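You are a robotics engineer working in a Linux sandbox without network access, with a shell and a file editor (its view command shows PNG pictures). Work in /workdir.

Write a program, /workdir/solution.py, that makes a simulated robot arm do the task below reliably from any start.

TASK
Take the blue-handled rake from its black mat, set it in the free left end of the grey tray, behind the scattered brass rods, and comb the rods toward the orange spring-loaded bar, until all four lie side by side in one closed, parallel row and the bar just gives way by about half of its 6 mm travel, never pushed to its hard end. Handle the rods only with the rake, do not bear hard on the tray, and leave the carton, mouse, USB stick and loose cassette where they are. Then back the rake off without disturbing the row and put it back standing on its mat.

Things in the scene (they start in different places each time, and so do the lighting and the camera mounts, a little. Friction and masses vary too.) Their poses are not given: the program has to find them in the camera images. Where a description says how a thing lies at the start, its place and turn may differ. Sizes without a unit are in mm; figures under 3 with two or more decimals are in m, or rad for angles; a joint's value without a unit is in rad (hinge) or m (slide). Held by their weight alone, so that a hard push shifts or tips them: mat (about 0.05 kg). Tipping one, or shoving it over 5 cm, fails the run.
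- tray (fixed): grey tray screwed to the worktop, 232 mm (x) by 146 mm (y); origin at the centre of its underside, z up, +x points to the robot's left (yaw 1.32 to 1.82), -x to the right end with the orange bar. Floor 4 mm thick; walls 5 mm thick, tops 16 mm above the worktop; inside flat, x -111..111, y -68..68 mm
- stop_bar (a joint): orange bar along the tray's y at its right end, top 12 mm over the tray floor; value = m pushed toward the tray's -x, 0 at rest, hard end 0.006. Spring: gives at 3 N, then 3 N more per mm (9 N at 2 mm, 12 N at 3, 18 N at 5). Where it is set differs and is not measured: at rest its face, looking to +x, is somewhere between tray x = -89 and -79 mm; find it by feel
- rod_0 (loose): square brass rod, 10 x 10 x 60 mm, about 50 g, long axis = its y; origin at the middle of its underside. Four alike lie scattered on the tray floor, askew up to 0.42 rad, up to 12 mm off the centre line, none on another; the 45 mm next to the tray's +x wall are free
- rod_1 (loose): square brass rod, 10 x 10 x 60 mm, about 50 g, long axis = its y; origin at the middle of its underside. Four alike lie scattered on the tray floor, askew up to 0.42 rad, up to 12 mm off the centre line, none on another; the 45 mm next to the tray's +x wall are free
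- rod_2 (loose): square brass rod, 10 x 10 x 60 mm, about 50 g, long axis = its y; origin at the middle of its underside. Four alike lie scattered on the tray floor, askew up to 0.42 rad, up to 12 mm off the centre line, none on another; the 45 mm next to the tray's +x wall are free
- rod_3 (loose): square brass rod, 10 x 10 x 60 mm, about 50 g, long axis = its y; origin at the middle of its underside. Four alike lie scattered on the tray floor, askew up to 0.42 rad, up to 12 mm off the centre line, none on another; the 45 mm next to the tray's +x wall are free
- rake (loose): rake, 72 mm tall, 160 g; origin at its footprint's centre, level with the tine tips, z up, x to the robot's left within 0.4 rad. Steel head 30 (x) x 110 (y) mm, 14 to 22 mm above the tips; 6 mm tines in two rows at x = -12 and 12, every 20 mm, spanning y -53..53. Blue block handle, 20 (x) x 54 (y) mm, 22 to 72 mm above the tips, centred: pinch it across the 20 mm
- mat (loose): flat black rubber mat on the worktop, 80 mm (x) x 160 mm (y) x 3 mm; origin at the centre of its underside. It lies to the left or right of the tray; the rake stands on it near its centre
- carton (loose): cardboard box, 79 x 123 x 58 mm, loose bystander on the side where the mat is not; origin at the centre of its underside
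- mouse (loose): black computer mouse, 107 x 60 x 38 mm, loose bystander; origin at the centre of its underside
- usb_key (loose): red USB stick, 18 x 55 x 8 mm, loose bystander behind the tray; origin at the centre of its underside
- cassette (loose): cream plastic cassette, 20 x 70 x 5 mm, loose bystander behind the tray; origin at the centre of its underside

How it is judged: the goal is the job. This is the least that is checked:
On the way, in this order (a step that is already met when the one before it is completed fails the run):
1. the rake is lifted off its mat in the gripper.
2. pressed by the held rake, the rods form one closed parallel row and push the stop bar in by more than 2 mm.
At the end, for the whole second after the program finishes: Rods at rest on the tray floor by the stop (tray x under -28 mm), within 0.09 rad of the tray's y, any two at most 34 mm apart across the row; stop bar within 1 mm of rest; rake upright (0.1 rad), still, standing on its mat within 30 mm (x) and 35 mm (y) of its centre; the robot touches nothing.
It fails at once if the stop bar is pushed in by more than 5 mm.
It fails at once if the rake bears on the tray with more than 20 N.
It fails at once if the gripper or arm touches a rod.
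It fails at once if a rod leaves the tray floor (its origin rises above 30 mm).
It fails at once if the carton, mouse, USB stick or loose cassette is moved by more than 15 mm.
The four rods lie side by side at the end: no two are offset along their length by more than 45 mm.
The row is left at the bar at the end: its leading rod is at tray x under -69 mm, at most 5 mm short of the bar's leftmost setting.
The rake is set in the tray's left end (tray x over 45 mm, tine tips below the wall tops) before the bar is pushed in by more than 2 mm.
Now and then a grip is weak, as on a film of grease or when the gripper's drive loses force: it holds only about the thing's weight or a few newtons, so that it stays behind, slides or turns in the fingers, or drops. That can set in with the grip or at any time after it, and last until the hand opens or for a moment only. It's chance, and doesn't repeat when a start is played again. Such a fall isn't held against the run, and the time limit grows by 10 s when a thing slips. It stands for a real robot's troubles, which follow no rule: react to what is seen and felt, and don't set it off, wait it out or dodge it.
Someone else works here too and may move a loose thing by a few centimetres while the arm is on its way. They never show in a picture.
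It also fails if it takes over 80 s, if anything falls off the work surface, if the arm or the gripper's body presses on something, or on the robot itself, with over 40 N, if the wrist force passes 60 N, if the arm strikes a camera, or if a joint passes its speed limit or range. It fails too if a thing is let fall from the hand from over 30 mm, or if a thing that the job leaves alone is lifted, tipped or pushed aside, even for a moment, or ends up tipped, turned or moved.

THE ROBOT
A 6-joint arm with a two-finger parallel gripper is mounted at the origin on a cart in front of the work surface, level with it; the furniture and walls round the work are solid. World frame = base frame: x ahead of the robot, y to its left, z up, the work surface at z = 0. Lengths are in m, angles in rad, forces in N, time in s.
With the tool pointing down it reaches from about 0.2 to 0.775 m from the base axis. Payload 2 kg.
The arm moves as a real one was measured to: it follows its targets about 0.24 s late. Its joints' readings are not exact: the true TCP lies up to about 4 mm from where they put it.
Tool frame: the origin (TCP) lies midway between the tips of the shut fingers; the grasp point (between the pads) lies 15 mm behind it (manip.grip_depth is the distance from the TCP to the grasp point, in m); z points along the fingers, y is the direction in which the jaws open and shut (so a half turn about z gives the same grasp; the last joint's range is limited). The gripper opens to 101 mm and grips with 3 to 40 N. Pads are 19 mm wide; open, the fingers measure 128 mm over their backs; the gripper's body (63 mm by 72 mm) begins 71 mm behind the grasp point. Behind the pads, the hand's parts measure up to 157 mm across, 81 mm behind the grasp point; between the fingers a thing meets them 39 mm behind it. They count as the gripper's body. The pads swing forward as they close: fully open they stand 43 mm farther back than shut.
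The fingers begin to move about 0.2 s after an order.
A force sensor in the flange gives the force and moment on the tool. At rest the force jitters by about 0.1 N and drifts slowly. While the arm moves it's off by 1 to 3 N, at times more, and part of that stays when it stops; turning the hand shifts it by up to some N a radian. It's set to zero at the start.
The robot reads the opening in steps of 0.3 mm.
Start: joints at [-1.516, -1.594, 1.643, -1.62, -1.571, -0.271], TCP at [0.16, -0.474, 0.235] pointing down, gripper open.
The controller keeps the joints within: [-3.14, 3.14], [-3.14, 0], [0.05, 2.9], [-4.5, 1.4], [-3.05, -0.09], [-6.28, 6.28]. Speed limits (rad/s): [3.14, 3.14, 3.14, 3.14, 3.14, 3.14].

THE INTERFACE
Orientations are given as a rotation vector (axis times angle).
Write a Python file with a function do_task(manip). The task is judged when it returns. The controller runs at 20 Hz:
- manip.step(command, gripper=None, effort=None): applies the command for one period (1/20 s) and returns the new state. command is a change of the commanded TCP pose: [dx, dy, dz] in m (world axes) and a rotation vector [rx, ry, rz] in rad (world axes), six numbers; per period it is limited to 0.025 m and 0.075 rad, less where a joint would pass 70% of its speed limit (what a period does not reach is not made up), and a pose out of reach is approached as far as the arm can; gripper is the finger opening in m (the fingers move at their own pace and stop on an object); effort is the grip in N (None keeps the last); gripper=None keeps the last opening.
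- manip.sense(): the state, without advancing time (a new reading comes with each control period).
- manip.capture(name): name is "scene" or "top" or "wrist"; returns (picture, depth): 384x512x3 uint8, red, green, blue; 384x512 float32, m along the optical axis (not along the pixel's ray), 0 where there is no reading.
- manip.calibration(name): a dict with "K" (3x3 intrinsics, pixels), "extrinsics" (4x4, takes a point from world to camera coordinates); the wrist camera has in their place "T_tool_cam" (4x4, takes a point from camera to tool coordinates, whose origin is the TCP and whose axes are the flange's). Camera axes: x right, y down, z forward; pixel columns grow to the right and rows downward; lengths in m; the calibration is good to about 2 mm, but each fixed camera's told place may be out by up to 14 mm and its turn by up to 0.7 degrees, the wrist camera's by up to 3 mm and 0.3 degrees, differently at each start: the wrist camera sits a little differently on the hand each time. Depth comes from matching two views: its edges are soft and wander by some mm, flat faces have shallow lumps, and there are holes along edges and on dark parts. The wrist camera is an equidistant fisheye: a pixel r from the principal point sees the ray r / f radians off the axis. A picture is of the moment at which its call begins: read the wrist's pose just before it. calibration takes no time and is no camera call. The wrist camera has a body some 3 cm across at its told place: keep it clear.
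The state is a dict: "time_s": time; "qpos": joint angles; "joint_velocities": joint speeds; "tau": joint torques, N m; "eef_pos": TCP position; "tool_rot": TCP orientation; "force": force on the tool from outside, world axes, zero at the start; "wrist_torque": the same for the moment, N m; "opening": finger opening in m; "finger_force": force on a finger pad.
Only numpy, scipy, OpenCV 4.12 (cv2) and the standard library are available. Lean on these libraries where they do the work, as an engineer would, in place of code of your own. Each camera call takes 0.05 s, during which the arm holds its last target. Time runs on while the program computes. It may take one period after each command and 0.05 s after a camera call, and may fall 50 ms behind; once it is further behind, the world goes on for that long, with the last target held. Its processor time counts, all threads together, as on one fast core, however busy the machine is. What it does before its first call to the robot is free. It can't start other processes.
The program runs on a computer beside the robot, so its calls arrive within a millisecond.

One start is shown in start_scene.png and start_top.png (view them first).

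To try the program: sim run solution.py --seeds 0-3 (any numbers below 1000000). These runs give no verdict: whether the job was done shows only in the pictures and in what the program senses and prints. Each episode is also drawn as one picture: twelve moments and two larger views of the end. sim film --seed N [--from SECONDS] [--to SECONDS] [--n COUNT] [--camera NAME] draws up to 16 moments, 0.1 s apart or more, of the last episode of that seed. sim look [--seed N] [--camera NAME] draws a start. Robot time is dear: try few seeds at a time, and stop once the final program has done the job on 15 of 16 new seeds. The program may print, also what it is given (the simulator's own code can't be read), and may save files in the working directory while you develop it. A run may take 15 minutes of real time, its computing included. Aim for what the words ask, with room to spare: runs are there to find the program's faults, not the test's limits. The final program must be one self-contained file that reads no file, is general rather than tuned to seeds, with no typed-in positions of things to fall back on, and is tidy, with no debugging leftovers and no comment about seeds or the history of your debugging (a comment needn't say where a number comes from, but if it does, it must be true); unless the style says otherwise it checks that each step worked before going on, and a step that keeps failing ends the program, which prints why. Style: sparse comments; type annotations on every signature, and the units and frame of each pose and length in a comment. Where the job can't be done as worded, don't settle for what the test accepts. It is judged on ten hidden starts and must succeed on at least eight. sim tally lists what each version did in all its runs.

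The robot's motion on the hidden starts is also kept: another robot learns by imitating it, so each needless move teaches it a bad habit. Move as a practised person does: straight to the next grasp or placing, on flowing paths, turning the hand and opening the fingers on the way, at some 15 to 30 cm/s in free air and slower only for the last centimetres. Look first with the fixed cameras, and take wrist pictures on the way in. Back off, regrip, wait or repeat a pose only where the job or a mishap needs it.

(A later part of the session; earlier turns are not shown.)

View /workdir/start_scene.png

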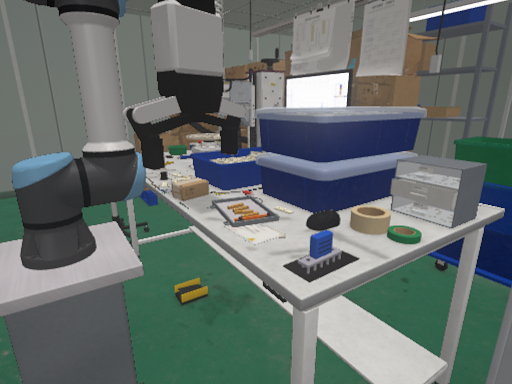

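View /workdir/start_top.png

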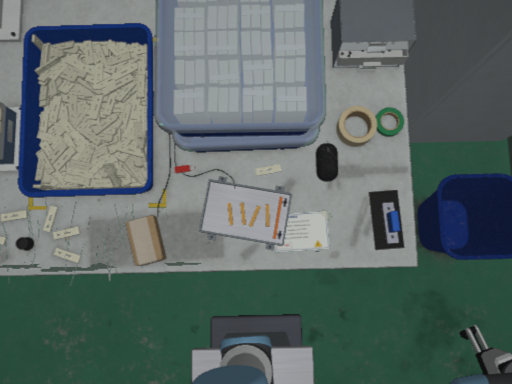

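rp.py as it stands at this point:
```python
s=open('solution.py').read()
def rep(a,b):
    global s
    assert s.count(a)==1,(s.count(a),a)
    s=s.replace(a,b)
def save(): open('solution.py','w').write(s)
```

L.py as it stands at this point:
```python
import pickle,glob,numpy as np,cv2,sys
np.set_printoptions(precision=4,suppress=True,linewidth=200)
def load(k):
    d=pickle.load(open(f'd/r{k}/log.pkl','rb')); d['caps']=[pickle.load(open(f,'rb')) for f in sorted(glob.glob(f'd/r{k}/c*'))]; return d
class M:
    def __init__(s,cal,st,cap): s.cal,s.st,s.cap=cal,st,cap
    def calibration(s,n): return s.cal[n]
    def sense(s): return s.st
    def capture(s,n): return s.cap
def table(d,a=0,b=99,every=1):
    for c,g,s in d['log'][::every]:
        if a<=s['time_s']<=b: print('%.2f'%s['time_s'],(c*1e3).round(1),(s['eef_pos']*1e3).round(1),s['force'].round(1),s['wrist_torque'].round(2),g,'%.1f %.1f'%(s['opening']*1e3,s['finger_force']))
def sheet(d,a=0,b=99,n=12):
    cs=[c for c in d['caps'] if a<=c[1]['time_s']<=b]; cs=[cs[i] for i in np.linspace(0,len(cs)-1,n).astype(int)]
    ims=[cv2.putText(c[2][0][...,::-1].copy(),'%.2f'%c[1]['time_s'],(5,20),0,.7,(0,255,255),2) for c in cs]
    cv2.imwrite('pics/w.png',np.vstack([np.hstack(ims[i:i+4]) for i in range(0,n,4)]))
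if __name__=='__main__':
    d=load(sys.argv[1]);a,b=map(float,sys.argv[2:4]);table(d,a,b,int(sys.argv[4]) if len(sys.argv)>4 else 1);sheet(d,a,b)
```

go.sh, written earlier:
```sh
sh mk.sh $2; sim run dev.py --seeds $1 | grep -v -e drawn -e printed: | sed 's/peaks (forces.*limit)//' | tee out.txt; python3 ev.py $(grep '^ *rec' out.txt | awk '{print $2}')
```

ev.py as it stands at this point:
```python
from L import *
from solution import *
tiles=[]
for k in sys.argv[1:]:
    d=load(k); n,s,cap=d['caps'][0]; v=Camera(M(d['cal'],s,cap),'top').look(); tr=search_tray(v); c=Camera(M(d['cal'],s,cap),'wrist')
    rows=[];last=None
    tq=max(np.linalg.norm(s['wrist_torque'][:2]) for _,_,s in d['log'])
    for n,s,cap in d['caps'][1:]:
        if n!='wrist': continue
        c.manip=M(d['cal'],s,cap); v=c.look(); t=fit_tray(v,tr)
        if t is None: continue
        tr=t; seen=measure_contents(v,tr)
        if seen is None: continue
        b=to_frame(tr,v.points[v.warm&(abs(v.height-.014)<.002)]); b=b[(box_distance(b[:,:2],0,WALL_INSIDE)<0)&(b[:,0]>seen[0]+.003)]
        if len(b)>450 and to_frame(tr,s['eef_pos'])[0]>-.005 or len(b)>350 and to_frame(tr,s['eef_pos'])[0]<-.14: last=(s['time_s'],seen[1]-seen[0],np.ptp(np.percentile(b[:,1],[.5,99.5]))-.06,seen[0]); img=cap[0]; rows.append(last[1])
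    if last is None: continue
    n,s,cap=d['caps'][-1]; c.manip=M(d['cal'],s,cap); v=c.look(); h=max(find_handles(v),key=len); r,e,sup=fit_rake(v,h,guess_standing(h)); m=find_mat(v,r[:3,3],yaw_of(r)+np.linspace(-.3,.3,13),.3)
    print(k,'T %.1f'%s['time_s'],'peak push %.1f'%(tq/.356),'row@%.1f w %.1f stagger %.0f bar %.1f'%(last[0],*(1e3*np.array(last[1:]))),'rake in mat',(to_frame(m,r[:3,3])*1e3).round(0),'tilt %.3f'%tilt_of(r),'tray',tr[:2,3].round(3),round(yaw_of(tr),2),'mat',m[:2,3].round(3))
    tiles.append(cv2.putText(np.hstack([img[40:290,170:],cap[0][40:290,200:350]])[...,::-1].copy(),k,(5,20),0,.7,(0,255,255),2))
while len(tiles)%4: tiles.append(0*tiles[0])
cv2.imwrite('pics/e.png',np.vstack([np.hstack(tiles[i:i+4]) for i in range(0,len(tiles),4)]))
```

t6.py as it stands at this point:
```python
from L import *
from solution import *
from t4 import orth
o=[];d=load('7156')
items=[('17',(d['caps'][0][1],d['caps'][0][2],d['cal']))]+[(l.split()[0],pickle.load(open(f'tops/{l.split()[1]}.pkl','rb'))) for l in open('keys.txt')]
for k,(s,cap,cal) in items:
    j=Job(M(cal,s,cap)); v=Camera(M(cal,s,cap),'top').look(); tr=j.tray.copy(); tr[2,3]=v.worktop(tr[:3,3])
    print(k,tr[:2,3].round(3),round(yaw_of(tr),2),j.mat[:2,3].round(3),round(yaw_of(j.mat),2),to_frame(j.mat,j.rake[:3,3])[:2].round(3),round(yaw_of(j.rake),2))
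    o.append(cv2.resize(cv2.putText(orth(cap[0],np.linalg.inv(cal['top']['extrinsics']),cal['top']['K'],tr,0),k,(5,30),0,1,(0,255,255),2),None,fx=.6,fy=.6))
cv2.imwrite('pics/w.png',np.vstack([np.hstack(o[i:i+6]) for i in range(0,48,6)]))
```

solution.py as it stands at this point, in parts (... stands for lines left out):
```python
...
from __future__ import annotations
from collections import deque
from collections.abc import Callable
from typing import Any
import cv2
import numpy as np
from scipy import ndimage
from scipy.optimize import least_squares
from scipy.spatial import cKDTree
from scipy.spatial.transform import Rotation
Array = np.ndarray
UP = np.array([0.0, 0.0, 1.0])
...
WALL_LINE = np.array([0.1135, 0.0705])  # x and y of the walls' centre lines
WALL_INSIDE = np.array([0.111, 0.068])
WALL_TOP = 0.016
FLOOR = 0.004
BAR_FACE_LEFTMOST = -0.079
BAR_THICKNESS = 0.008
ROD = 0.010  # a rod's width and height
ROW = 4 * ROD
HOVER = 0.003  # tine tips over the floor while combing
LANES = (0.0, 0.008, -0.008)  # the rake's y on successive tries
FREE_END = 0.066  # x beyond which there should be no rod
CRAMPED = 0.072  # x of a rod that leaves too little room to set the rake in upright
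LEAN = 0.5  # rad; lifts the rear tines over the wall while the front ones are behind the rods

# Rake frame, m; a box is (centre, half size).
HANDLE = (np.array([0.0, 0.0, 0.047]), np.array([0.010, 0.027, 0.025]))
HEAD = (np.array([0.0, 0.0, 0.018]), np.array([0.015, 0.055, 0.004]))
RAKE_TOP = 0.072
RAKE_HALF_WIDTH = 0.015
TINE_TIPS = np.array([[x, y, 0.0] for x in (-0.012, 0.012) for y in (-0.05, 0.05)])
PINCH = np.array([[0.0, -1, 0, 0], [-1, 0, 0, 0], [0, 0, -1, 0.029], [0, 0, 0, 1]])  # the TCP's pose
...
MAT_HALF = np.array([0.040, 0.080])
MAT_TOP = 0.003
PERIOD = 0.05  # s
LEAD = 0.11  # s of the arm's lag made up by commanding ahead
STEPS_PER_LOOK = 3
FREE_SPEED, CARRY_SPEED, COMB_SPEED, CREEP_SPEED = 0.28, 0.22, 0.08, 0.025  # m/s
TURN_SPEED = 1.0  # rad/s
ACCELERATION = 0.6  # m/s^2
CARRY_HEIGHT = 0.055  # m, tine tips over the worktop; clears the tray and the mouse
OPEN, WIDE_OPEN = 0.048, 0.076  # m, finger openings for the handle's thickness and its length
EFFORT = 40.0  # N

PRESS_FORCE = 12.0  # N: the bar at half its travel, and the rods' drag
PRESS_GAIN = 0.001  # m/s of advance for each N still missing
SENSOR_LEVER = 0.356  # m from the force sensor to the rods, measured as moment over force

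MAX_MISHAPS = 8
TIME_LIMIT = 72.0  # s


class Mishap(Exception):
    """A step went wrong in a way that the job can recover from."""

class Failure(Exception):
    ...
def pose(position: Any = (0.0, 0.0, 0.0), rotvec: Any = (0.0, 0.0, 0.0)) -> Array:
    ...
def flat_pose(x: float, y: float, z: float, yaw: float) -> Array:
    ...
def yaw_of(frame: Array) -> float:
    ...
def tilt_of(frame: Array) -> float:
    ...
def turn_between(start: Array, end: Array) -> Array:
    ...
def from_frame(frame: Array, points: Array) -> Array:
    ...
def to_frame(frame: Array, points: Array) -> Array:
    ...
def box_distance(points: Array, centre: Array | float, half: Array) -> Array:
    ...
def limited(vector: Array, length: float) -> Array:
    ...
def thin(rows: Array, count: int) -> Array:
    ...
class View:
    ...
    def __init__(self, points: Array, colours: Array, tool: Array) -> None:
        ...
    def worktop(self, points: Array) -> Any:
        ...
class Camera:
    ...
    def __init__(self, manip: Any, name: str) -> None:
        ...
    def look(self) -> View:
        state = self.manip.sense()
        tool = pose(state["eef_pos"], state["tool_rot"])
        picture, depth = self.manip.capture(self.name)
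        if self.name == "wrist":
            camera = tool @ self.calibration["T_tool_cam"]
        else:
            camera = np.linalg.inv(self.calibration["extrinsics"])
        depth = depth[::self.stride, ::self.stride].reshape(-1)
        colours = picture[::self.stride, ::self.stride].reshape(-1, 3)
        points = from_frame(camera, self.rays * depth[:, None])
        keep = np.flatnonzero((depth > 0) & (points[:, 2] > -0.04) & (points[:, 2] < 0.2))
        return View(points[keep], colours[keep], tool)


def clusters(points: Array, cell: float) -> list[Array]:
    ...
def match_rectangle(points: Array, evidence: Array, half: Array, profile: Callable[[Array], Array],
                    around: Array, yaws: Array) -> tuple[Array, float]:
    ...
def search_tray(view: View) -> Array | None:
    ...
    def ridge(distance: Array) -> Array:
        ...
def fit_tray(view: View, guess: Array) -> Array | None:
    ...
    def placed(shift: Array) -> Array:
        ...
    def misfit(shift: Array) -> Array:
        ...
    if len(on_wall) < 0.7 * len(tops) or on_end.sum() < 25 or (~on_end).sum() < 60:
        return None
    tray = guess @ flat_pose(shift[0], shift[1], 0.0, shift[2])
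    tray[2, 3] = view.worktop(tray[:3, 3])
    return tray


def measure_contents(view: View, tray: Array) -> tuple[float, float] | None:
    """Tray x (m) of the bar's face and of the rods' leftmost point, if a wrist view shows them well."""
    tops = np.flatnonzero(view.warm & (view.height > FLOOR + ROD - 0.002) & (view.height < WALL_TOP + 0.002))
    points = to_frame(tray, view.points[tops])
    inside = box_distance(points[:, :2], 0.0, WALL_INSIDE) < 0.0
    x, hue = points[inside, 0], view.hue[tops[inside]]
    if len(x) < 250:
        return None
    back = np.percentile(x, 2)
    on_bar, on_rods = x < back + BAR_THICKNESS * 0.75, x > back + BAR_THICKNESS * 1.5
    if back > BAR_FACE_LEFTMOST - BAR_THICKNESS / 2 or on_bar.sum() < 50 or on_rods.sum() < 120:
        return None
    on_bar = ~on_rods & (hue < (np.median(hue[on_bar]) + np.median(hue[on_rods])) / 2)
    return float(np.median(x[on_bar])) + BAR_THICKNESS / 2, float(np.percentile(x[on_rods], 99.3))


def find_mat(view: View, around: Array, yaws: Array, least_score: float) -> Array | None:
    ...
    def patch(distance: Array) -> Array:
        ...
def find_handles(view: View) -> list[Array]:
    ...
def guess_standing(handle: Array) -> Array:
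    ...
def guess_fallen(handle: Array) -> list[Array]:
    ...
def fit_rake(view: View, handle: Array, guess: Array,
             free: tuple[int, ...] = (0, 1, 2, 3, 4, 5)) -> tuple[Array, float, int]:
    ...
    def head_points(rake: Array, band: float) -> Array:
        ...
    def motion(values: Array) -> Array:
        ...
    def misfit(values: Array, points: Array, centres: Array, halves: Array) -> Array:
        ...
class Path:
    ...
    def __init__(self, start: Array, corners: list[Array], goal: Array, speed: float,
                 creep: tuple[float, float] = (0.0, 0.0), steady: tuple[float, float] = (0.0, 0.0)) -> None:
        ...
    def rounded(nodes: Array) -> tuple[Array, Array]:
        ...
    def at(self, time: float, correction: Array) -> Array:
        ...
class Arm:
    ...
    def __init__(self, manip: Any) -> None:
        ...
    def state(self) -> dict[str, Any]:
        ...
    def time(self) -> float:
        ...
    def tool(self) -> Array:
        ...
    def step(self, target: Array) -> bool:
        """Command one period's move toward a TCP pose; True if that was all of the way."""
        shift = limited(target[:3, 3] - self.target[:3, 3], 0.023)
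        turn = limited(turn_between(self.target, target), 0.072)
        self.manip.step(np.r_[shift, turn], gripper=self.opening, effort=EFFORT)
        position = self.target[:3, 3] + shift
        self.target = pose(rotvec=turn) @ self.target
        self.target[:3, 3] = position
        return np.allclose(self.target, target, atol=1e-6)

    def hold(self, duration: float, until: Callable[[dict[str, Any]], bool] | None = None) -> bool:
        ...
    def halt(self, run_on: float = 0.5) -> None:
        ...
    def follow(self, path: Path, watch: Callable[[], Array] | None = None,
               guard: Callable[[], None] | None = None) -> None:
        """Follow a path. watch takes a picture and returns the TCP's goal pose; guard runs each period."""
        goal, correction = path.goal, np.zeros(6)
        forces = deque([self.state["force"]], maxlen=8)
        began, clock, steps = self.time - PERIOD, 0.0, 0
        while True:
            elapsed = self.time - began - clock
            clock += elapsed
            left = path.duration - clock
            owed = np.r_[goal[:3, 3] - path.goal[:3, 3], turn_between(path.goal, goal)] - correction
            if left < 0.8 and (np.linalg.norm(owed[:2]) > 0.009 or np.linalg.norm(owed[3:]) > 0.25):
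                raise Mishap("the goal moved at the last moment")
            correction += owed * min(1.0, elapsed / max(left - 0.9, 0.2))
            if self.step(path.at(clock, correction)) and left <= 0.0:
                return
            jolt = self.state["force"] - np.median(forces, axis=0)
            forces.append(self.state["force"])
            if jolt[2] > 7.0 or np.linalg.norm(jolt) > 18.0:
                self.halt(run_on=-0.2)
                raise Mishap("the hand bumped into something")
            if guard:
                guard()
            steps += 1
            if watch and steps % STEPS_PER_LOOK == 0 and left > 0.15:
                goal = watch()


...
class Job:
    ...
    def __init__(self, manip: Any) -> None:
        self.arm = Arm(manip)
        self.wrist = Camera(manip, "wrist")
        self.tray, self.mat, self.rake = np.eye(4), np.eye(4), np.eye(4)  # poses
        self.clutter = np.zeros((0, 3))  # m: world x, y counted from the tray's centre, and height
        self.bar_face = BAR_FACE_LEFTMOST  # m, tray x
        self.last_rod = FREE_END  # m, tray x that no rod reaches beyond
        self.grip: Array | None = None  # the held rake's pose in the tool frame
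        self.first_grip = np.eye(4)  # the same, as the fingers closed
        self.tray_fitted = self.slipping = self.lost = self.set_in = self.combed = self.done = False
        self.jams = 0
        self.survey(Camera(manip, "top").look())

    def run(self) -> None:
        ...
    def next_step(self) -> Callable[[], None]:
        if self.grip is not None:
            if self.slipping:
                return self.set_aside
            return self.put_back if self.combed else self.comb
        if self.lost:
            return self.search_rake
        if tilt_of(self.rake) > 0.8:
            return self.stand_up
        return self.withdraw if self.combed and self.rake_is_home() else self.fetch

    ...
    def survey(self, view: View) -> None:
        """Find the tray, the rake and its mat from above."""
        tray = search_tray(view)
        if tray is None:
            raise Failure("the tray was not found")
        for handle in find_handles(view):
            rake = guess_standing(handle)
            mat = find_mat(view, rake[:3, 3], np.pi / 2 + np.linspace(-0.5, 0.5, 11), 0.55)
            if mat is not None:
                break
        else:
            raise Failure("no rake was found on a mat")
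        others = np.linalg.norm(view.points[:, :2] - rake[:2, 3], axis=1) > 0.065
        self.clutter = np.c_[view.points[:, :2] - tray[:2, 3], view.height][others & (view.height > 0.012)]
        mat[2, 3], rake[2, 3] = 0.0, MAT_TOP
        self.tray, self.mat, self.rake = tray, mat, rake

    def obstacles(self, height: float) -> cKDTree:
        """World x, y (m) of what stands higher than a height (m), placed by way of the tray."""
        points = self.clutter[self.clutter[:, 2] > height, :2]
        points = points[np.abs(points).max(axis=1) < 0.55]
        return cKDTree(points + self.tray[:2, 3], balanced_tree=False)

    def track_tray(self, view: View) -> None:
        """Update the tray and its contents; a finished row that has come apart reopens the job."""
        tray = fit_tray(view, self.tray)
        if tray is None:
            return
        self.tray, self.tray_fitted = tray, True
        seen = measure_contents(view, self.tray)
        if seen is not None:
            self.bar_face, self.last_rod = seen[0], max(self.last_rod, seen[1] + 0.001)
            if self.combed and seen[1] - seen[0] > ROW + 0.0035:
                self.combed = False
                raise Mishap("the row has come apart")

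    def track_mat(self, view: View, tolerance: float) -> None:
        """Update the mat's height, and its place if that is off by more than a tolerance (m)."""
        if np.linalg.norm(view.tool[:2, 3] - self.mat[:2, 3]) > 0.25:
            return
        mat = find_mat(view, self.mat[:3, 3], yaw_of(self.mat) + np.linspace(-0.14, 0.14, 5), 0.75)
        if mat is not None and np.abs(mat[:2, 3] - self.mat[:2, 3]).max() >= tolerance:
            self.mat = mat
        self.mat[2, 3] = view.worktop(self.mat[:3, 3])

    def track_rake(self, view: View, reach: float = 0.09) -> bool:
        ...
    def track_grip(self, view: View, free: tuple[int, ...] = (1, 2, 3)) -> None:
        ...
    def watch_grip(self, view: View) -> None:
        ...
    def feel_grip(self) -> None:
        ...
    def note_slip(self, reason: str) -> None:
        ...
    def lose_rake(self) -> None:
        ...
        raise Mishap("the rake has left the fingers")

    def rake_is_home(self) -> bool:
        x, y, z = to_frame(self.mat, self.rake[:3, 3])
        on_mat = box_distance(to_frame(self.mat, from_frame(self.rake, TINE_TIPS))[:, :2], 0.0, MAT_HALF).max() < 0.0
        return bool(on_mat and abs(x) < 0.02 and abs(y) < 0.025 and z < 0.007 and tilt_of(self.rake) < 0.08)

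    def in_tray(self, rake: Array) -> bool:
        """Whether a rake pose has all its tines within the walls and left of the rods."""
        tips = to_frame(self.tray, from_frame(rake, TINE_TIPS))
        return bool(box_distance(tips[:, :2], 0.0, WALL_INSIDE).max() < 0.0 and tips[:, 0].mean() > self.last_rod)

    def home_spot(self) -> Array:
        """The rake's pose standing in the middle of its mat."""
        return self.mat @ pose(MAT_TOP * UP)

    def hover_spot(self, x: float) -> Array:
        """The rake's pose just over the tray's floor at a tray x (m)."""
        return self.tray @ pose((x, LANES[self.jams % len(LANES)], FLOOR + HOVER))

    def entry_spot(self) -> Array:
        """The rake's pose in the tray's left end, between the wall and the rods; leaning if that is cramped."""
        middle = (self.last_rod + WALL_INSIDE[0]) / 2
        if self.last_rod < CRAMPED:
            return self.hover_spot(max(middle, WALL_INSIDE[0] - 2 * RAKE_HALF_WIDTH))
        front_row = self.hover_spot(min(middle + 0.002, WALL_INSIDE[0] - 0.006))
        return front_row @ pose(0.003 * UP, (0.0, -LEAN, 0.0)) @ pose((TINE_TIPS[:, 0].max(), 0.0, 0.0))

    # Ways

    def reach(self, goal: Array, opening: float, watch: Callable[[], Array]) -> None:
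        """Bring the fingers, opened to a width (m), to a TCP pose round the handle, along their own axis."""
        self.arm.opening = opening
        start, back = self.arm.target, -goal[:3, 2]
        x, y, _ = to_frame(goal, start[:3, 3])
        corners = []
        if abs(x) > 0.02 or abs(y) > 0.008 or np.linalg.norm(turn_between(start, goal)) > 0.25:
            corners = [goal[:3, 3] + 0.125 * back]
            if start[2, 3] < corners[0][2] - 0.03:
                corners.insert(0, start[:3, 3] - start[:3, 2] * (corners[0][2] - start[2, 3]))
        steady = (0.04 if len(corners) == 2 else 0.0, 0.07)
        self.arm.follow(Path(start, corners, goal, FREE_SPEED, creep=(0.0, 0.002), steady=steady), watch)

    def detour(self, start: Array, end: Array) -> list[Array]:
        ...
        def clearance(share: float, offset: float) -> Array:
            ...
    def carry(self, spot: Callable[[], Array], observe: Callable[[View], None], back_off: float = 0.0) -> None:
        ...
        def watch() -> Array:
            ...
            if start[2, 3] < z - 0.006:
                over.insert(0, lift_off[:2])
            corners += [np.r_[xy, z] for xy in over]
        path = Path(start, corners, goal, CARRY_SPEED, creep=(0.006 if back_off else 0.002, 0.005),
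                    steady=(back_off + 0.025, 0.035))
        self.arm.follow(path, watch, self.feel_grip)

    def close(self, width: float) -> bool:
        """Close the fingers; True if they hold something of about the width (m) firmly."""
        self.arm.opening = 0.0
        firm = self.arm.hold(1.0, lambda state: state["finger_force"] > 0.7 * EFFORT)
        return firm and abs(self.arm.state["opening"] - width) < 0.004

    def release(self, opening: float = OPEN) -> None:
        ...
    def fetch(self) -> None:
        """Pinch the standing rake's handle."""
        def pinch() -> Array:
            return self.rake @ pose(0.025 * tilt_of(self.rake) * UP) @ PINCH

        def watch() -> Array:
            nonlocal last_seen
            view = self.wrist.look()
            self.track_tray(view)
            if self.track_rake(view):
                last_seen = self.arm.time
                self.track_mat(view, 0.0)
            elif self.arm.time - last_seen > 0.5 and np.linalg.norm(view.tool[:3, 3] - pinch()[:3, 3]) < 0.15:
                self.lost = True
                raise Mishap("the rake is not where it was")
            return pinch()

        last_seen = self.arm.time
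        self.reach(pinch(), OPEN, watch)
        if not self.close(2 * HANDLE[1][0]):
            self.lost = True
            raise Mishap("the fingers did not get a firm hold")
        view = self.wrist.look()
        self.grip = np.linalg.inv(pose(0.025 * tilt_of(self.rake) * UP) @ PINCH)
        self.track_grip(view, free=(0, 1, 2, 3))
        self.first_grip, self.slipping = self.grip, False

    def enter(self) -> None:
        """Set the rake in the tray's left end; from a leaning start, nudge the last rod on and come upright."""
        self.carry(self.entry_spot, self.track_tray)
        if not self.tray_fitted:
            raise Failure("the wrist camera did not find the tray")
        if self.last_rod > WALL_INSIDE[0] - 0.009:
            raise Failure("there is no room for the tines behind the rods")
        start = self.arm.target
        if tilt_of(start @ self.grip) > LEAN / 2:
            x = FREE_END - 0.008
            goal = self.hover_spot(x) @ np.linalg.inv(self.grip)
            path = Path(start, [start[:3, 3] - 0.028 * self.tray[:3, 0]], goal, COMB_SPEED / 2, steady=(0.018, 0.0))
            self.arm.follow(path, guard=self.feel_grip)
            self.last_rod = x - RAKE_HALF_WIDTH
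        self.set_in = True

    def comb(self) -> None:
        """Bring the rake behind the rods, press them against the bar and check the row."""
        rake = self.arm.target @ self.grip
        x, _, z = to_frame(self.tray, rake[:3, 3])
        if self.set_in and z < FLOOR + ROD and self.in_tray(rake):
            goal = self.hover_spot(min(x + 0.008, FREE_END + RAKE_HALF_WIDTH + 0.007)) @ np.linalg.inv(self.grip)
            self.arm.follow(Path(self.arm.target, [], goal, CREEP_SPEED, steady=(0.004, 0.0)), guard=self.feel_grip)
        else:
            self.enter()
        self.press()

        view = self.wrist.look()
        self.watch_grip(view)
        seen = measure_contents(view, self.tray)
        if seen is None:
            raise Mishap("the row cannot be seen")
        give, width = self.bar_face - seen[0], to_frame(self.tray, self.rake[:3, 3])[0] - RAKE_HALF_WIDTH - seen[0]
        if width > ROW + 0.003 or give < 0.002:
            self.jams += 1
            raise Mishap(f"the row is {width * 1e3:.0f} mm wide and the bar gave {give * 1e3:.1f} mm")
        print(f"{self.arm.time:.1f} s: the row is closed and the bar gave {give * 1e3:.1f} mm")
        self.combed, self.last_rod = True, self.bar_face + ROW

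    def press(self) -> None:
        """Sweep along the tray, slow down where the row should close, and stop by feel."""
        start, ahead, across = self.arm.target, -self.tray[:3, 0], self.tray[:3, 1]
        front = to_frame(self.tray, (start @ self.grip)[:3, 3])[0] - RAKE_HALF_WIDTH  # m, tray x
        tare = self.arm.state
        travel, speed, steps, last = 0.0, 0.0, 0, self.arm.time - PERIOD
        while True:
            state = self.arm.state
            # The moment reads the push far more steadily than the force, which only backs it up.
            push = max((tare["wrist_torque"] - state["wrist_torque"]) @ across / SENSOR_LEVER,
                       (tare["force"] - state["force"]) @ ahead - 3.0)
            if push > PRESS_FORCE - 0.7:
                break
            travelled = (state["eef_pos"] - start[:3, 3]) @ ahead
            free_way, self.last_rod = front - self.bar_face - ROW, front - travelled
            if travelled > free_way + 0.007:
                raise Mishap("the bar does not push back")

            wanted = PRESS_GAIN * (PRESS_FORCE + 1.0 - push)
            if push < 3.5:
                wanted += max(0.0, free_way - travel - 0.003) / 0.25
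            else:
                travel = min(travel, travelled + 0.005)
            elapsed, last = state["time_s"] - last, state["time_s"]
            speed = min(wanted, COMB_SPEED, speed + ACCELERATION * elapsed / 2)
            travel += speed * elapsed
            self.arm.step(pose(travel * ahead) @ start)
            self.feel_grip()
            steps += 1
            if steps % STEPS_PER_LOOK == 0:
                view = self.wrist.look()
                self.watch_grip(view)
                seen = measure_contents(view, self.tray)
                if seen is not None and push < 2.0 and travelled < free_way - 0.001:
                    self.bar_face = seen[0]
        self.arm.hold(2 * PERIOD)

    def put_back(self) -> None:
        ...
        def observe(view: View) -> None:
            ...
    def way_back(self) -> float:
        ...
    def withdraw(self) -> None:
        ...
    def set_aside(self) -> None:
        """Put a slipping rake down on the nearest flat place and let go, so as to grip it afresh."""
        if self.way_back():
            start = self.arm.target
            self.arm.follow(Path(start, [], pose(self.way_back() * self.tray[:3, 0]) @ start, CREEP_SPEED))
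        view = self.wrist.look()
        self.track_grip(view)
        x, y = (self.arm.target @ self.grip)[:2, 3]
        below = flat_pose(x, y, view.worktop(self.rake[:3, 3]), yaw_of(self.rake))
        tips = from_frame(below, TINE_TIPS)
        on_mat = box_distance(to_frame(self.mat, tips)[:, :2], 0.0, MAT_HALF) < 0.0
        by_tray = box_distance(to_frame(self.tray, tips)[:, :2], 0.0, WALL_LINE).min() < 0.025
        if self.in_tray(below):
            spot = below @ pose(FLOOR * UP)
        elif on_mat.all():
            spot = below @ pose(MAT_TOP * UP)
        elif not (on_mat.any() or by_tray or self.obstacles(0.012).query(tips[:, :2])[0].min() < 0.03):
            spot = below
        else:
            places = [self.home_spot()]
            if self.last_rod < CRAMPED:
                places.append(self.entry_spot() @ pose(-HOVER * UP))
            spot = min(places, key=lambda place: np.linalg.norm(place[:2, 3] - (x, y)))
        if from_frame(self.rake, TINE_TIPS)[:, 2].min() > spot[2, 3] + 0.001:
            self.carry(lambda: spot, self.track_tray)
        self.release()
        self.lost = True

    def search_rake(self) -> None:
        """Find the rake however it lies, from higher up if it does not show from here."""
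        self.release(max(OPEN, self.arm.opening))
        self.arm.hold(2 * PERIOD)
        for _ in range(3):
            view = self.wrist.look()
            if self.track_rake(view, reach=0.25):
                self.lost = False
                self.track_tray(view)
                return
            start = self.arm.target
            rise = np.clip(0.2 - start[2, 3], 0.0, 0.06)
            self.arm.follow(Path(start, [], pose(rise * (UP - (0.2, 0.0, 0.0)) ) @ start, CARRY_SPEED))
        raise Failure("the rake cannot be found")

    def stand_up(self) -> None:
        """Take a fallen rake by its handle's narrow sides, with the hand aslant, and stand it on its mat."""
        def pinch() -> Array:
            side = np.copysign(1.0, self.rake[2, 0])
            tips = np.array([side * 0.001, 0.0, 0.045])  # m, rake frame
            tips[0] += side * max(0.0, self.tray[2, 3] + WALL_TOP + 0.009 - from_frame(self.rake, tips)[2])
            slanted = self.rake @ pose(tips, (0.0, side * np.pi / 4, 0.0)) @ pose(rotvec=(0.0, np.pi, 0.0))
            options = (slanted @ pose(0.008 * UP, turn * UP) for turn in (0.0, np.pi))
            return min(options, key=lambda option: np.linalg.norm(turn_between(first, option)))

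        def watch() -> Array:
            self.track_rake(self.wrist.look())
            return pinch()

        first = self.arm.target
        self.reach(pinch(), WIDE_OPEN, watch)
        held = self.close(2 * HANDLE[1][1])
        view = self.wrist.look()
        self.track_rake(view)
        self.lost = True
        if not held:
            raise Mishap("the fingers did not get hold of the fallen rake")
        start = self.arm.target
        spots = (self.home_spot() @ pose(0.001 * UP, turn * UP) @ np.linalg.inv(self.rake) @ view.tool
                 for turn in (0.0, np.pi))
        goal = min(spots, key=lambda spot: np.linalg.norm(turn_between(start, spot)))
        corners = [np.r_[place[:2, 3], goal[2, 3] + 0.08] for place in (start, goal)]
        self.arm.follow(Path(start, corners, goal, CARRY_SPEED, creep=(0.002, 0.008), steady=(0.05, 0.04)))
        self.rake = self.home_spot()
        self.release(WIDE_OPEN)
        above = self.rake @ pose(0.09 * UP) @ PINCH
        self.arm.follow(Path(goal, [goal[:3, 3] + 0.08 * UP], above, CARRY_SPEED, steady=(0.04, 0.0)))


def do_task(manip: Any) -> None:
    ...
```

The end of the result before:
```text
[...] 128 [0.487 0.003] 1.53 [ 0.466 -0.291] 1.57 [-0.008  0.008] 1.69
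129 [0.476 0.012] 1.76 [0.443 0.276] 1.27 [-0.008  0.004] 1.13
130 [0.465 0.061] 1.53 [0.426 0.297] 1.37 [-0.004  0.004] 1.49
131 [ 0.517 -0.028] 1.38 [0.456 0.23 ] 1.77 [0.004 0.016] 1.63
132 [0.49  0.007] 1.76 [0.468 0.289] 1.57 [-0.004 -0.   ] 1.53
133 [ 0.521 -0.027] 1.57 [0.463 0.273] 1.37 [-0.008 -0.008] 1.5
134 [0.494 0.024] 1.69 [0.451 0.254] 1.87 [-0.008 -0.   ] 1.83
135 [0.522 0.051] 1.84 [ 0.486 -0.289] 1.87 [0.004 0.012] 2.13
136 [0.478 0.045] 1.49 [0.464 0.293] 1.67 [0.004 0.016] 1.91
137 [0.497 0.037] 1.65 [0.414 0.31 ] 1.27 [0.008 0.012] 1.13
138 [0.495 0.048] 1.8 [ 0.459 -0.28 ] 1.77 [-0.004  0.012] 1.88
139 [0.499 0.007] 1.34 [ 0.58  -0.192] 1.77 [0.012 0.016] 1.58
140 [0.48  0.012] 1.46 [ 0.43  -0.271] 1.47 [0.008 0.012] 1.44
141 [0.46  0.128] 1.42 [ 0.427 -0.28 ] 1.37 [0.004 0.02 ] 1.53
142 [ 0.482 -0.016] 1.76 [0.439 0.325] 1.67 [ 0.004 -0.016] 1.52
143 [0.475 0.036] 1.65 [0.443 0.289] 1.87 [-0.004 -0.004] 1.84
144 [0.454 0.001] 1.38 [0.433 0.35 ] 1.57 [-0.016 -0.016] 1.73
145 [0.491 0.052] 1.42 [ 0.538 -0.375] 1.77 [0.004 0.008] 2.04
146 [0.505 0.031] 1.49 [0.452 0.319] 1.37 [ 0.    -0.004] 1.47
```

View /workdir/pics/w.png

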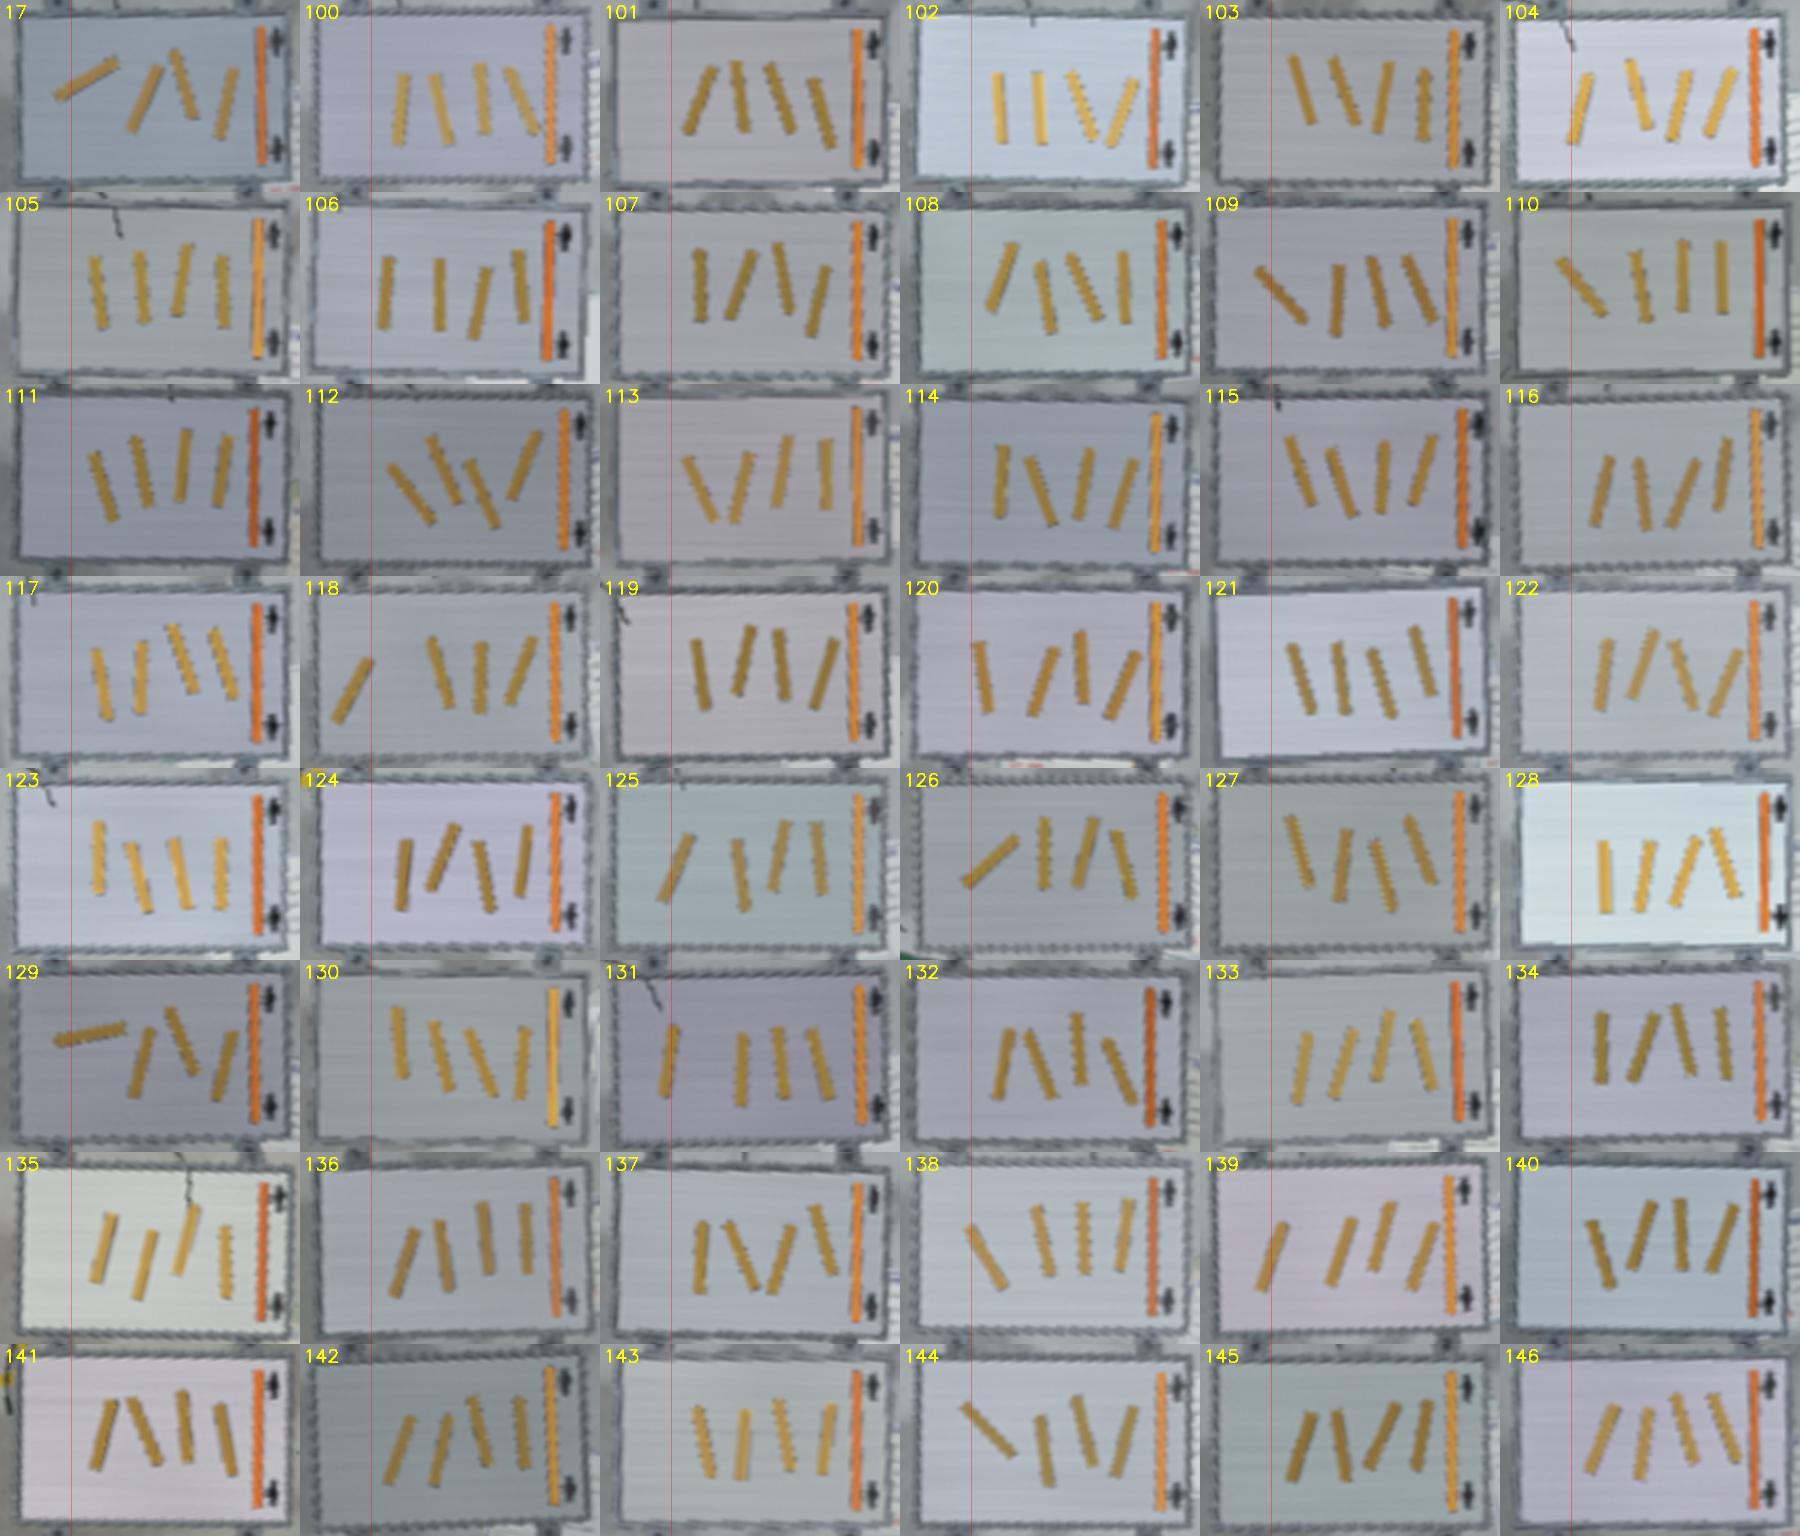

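```bash
cd /workdir; python3 - <<'E'
from rp import *
import rp
rep("(points[:, 2] < 0.2))","(points[:, 2] < 0.3))")
rep('''LEAN = 0.5  # rad; lifts the rear tines over the wall while the front ones are behind the rods
''','''LEAN = 0.5  # rad; lifts the neighbouring tines over the walls while the lowest ones work
THREADING_SKEW = 0.8  # rad; a rod more askew than this may run in between the tines
''')
rep('''OPEN, WIDE_OPEN =''','''CAMERA_ROOM = 0.035  # m to keep between the wrist camera's centre and anything as high as it
OPEN, WIDE_OPEN =''')
rep("MAX_MISHAPS = 8","MAX_MISHAPS = 10")
rep('''def measure_contents(view: View, tray: Array) -> tuple[float, float] | None:
    """Tray x (m) of the bar's face and of the rods' leftmost point, if a wrist view shows them well."""
''','''def measure_contents(view: View, tray: Array) -> tuple[float, Array] | None:
    """Tray x (m) of the bar's face and the rods' points (m, tray frame), if a wrist view shows them well."""
''')
rep('''float(np.percentile(x[on_rods], 99.3))
''','''points[inside][on_rods]


def find_stray(rods: Array) -> Array | None:
    """Pose (tray frame) of the leftmost rod's left end, x along the rod, if it could run in between the tines."""
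    rod = max(clusters(rods, 0.003), key=lambda group: group[:, 0].max(), default=np.zeros((1, 3)))[:, :2]
    rod = rod[np.linalg.norm(rod - rod[rod[:, 0].argmax()], axis=1) < 0.045]
    if len(rod) < 40:
        return None
    across, along = np.linalg.eigh(np.cov(rod.T))[1].T
    along = along * np.copysign(1.0, -along[0])
    middle = rod.mean(axis=0)
    if np.ptp(rod @ along) < 0.035 or np.std(rod @ across) > 0.004 or -along[0] < np.sin(THREADING_SKEW):
        return None
    return flat_pose(*(middle + along * ((rod - middle) @ along).min()), 0.0, np.arctan2(along[1], along[0]))
''')
# arm
rep('''        self.manip.step(np.r_[shift, turn], gripper=self.opening, effort=EFFORT)
''','''        x, y = self.target[:2, 3]
        last_joint = abs((x * shift[1] - y * shift[0]) / (x * x + y * y) - turn[2])  # rad, for a hand pointing down
        shift, turn = np.array([shift, turn]) * 0.1 / max(last_joint, 0.1)
        self.manip.step(np.r_[shift, turn], gripper=self.opening, effort=EFFORT)
''')
rep('''            if self.step(path.at(clock, correction)) and left <= 0.0:
                return
''','''            wanted = path.at(clock, correction)
            if self.step(wanted) and left <= 0.0:
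                return
            if np.linalg.norm(wanted[:3, 3] - self.target[:3, 3]) > 0.015:
                began += PERIOD / 2
''')
# job
rep('''        self.grip: Array | None = None''','''        self.stray: Array | None = None  # see find_stray
        self.pinch = PINCH.copy()  # the TCP's pose in the rake's frame
        self.grip: Array | None = None''')
rep('''        self.tray, self.mat, self.rake = tray, mat, rake
''','''        self.tray, self.mat, self.rake = tray, mat, rake
        if self.camera_room() < CAMERA_ROOM:
            self.pinch = PINCH @ pose(rotvec=np.pi * UP)

    def camera_room(self) -> float:
        """The least distance (m) from the wrist camera to anything tall, over the whole job."""
        camera = self.pinch @ self.wrist.calibration["T_tool_cam"]
        spots = (self.rake, self.entry_spot(), self.hover_spot(self.bar_face + ROW), self.home_spot())
        stations = np.array([(spot @ camera)[:2, 3] for spot in spots])
        way = np.linspace(stations[:-1], stations[1:], 30)
        return float(self.obstacles(camera[2, 3] - 0.03).query(way)[0].min())
''')
a=rp.s.index("        if seen is not None:\n            self.bar_face, self.last_rod"); b=rp.s.index("    def track_mat(")
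rep(rp.s[a:b],'''        if seen is None:
            return
        self.bar_face, rods = seen
        leftmost = float(np.percentile(rods[:, 0], 99.3))
        self.last_rod = max(self.last_rod, leftmost + 0.001)
        stray = find_stray(rods)
        if stray is not None and stray[0, 3] > self.last_rod - 0.008:
            self.stray = stray
        if self.combed and leftmost - self.bar_face > ROW + 0.0035:
            self.combed = False
            raise Mishap("the row has come apart")

''')
rep("self.last_rod = FREE_END  # m, tray x that no rod reaches beyond","self.last_rod = BAR_FACE_LEFTMOST  # m, tray x that no rod has been seen beyond")
rep("FREE_END = 0.066  # x beyond which there should be no rod\nCRAMPED = 0.072  # x of a rod that leaves too little room to set the rake in upright\n",
    "ENTRY = 0.083  # x at which the rake is set in when the rods leave it room\nUPRIGHT = 0.058  # x at which it has come upright after a leaning entry\nCRAMPED = 0.072  # x of a rod that leaves too little room to set the rake in upright\n")
a=rp.s.index("    def entry_spot("); b=rp.s.index("    # Ways")
rep(rp.s[a:b],'''    def entry_spot(self) -> Array:
        """The rake's pose in the tray's left end, between the wall and the rods; leaning if that is cramped."""
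        if self.stray is not None:
            return self.stroke_spot(0.0)
        middle = (self.last_rod + WALL_INSIDE[0]) / 2
        if self.last_rod < CRAMPED:
            return self.hover_spot(max(middle, ENTRY))
        front_row = self.hover_spot(min(middle + 0.002, WALL_INSIDE[0] - 0.0055))
        return front_row @ pose(0.003 * UP, (0.0, -LEAN, 0.0)) @ pose((TINE_TIPS[:, 0].max(), 0.0, 0.0))

    def stroke_spot(self, share: float) -> Array:
        """The rake's pose, one corner tine down, at a share of the arc that swings the stray rod's end round."""
        side, skew = np.copysign(1.0, self.stray[1, 0]), np.arcsin(-self.stray[0, 0])
        pivot = self.stray @ flat_pose(0.045, 0.0, FLOOR + HOVER + 0.003, -side * share * (skew - 0.1))
        tip = from_frame(pivot, np.array([-0.036, -side * 0.015, 0.0]))
        tip[:2] = tip[:2].clip(0.008 - WALL_INSIDE, WALL_INSIDE - 0.008)
        return self.tray @ pose(tip, (-LEAN, -LEAN, 0.0)) @ pose(-TINE_TIPS[1])

''')
rep('''        def pinch() -> Array:
            return self.rake @ pose(0.025 * tilt_of(self.rake) * UP) @ PINCH
''','''        def pinch() -> Array:
            return self.rake @ pose(0.025 * tilt_of(self.rake) * UP) @ self.pinch
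''')
rep('''        self.grip = np.linalg.inv(pose(0.025 * tilt_of(self.rake) * UP) @ PINCH)
        self.track_grip(view, free=(0, 1, 2, 3))
''','''        self.grip = np.linalg.inv(pinch()) @ self.rake
        self.track_grip(view, free=(0, 1, 2, 3))
        self.pinch[0, 3] = np.linalg.inv(self.grip)[0, 3]
''')
rep("above = self.rake @ pose(0.09 * UP) @ PINCH","above = self.rake @ pose(0.09 * UP) @ self.pinch")
a=rp.s.index("    def enter("); b=rp.s.index("    def press(")
rep(rp.s[a:b],'''    def enter(self) -> None:
        """Set the rake in the tray's left end and leave it upright behind the rods."""
        self.carry(self.entry_spot, self.track_tray)
        if not self.tray_fitted:
            raise Failure("the wrist camera did not find the tray")
        start, to_tool = self.arm.target, np.linalg.inv(self.grip)
        if self.stray is not None:
            *arc, goal = (self.stroke_spot(share) @ to_tool for share in (0.25, 0.5, 0.75, 1.0))
            self.stray, self.last_rod = None, BAR_FACE_LEFTMOST
            self.work(Path(start, [spot[:3, 3] for spot in arc], goal, COMB_SPEED / 2))
            return
        if tilt_of(start @ self.grip) > LEAN / 2:
            nudged = start[:3, 3] - 0.028 * self.tray[:3, 0]
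            self.work(Path(start, [nudged], self.hover_spot(UPRIGHT) @ to_tool, COMB_SPEED / 2, steady=(0.018, 0.0)))
            self.last_rod = UPRIGHT - RAKE_HALF_WIDTH
        self.set_in = True

    def comb(self) -> None:
        """Press the rods against the bar, and check the row; back off from a jam."""
        start = self.arm.target
        x = to_frame(self.tray, (start @ self.grip)[:3, 3])[0]
        level = self.hover_spot(min(x + 0.006, ENTRY)) @ np.linalg.inv(self.grip)
        if self.askew(start @ self.grip):
            self.work(Path(start, [], level, CREEP_SPEED, steady=(0.003, 0.0)))
        self.press()

        view = self.wrist.look()
        self.watch_grip(view)
        seen = measure_contents(view, self.tray)
        if seen is None:
            raise Mishap("the row cannot be seen")
        give, width = self.bar_face - seen[0], to_frame(self.tray, self.rake[:3, 3])[0] - RAKE_HALF_WIDTH - seen[0]
        if width > ROW + 0.003 or give < 0.002:
            self.jams += 1
            start = self.arm.target
            self.work(Path(start, [], pose(0.045 * self.tray[:3, 0]) @ start, COMB_SPEED, creep=(0.006, 0.0)))
            self.track_tray(self.wrist.look())
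            raise Mishap(f"the row is {width * 1e3:.0f} mm wide and the bar gave {give * 1e3:.1f} mm")
        print(f"{self.arm.time:.1f} s: the row is closed and the bar gave {give * 1e3:.1f} mm")
        self.combed, self.last_rod = True, self.bar_face + ROW

''')
rep('''        if self.askew(start @ self.grip):
''','''        off_lane = np.abs(to_frame(self.hover_spot(x), from_frame(start @ self.grip, TINE_TIPS)) - TINE_TIPS)
        if (off_lane > (0.003, 0.003, 0.0015)).any():
''')
rep('''            return self.put_back if self.combed else self.comb
''','''            if self.combed:
                return self.put_back
            behind_rods = self.set_in and self.stray is None and self.in_tray(self.arm.target @ self.grip, FLOOR + ROD)
            return self.comb if behind_rods else self.enter
''')
rep('''    def in_tray(self, rake: Array) -> bool:
        """Whether a rake pose has all its tines within the walls and left of the rods."""
        tips = to_frame(self.tray, from_frame(rake, TINE_TIPS))
        return bool(box_distance(tips[:, :2], 0.0, WALL_INSIDE).max() < 0.0 and tips[:, 0].mean() > self.last_rod)
''','''    def in_tray(self, rake: Array, below: float) -> bool:
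        """Whether a rake pose has all its tines within the walls, left of the rods and below a tray z (m)."""
        tips = to_frame(self.tray, from_frame(rake, TINE_TIPS))
        inside = box_distance(tips[:, :2], 0.0, WALL_INSIDE).max() < -0.002
        return bool(inside and tips[:, 0].min() > self.last_rod - 0.004 and tips[:, 2].max() < below)
''')
rep("        if self.in_tray(below):","        if self.in_tray(below, FLOOR):")
rep('''    def close(self''','''    def work(self, path: Path) -> None:
        """Follow a short path in the tray, minding the grip."""
        def watch() -> Array:
            self.watch_grip(self.wrist.look())
            return path.goal

        self.arm.follow(path, watch, self.feel_grip)

    def close(self''')
rep("            if self.last_rod < CRAMPED:\n                places","            if self.last_rod < CRAMPED and self.stray is None:\n                places")
rep("        if from_frame(self.rake, TINE_TIPS)[:, 2].min() > spot[2, 3] + 0.001:","        if from_frame(self.arm.target @ self.grip, TINE_TIPS)[:, 2].min() > spot[2, 3] + 0.001:")
rep("(UP - (0.2, 0.0, 0.0)) )","(UP - (0.2, 0.0, 0.0)))")
save()
s=open('ev.py').read()
s=s.replace("        if seen is None: continue\n","        if seen is None: continue\n        seen=(seen[0],np.percentile(seen[1][:,0],99.3))\n")
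open('ev.py','w').write(s)
E
python3 - <<'E'
from L import *
from solution import *
r=[]
for l in open('keys.txt'):
    s,cap,cal=pickle.load(open(f'tops/{l.split()[1]}.pkl','rb')); j=Job(M(cal,s,cap)); j.pinch=PINCH; r.append((round(j.camera_room(),3),l.split()[0]))
print(sorted(r)[:14])
E
for s in 17 129 126 118 139; do sh go.sh $s; done
```

```text
[(0.009, '139'), (0.029, '131'), (0.032, '104'), (0.036, '105'), (0.04, '115'), (0.041, '135'), (0.042, '119'), (0.044, '123'), (0.046, '112'), (0.047, '102'), (0.055, '145'), (0.057, '117'), (0.057, '122'), (0.057, '137')]
seed 17: ran (17.7 s)
  : {'wrist_N': 12.63, 'joint_speed': 0.33}
    12.3 s: the row is closed and the bar gave 3.6 mm
    Done: the rods lie in a closed row at the bar and the rake stands on its mat.
    rec 7156 end 16.4
1 run
7156 T 16.4 peak push 12.8 row@13.7 w 39.0 stagger 10 bar -85.3 rake in mat [ 4. -0.  2.] tilt 0.012 tray [0.507 0.014] 1.5 mat [0.454 0.288]
seed 129: stopped at 80.00 s: out of time (80.0 s, 0.05 s of it while the program computed)
  : {'wrist_N': 20.21, 'joint_speed': 0.52}
    8.7 s: the goal moved at the last moment
1 run
seed 126: ran (37.58 s, 0.23 s of it while the program computed)
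  : {'wrist_N': 56.9, 'joint_speed': 0.46}
    9.1 s: the goal moved at the last moment
    15.1 s: the hand bumped into something
    15.7 s: the hand bumped into something
    16.0 s: the rake slid in the fingers
    23.1 s: the hand bumped into something
    23.5 s: the hand bumped into something
    23.9 s: the rake slid in the fingers
    31.0 s: the hand bumped into something
    31.4 s: the hand bumped into something
    31.8 s: the rake slid in the fingers
    36.2 s: the hand bumped into something
    Stopped: too many mishaps, the last: the hand bumped into something
    rec 4329 end 36.17
1 run
4329 T 35.9 peak push 56.5 row@16.4 w 149.8 stagger 4 bar -87.7 rake in mat [16. -0.  3.] tilt 0.010 tray [0.458 0.027] 1.81 mat [0.452 0.345]
seed 118: ran (16.2 s, 0.05 s of it while the program computed)
  : {'wrist_N': 12.44, 'joint_speed': 0.32}
    10.8 s: the row is closed and the bar gave 3.4 mm
    Done: the rods lie in a closed row at the bar and the rake stands on its mat.
    rec 6488 end 14.9
1 run
6488 T 14.8 peak push 12.5 row@11.9 w 39.1 stagger 13 bar -82.7 rake in mat [-4. -0.  3.] tilt 0.009 tray [0.493 0.039] 1.43 mat [0.452 0.35 ]
seed 139: ran (14.37 s, 0.17 s of it while the program computed)
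  : {'wrist_N': 12.49, 'joint_speed': 0.48}
    9.5 s: the row is closed and the bar gave 3.1 mm
    Done: the rods lie in a closed row at the bar and the rake stands on its mat.
    rec 5034 end 13.07
1 run
5034 T 13.0 peak push 12.5 row@13.0 w 40.3 stagger 14 bar -79.8 rake in mat [0. 0. 3.] tilt 0.008 tray [0.492 0.017] 1.35 mat [ 0.567 -0.184]
Traceback (most recent call last):
  File "/workdir/ev.py", line 22, in <module>
    cv2.imwrite('pics/e.png',np.vstack([np.hstack(tiles[i:i+4]) for i in range(0,len(tiles),4)]))
                             ~~~~~~~~~^^^^^^^^^^^^^^^^^^^^^^^^^^^^^^^^^^^^^^^^^^^^^^^^^^^^^^^^^^
ValueError: need at least one array to concatenate
```

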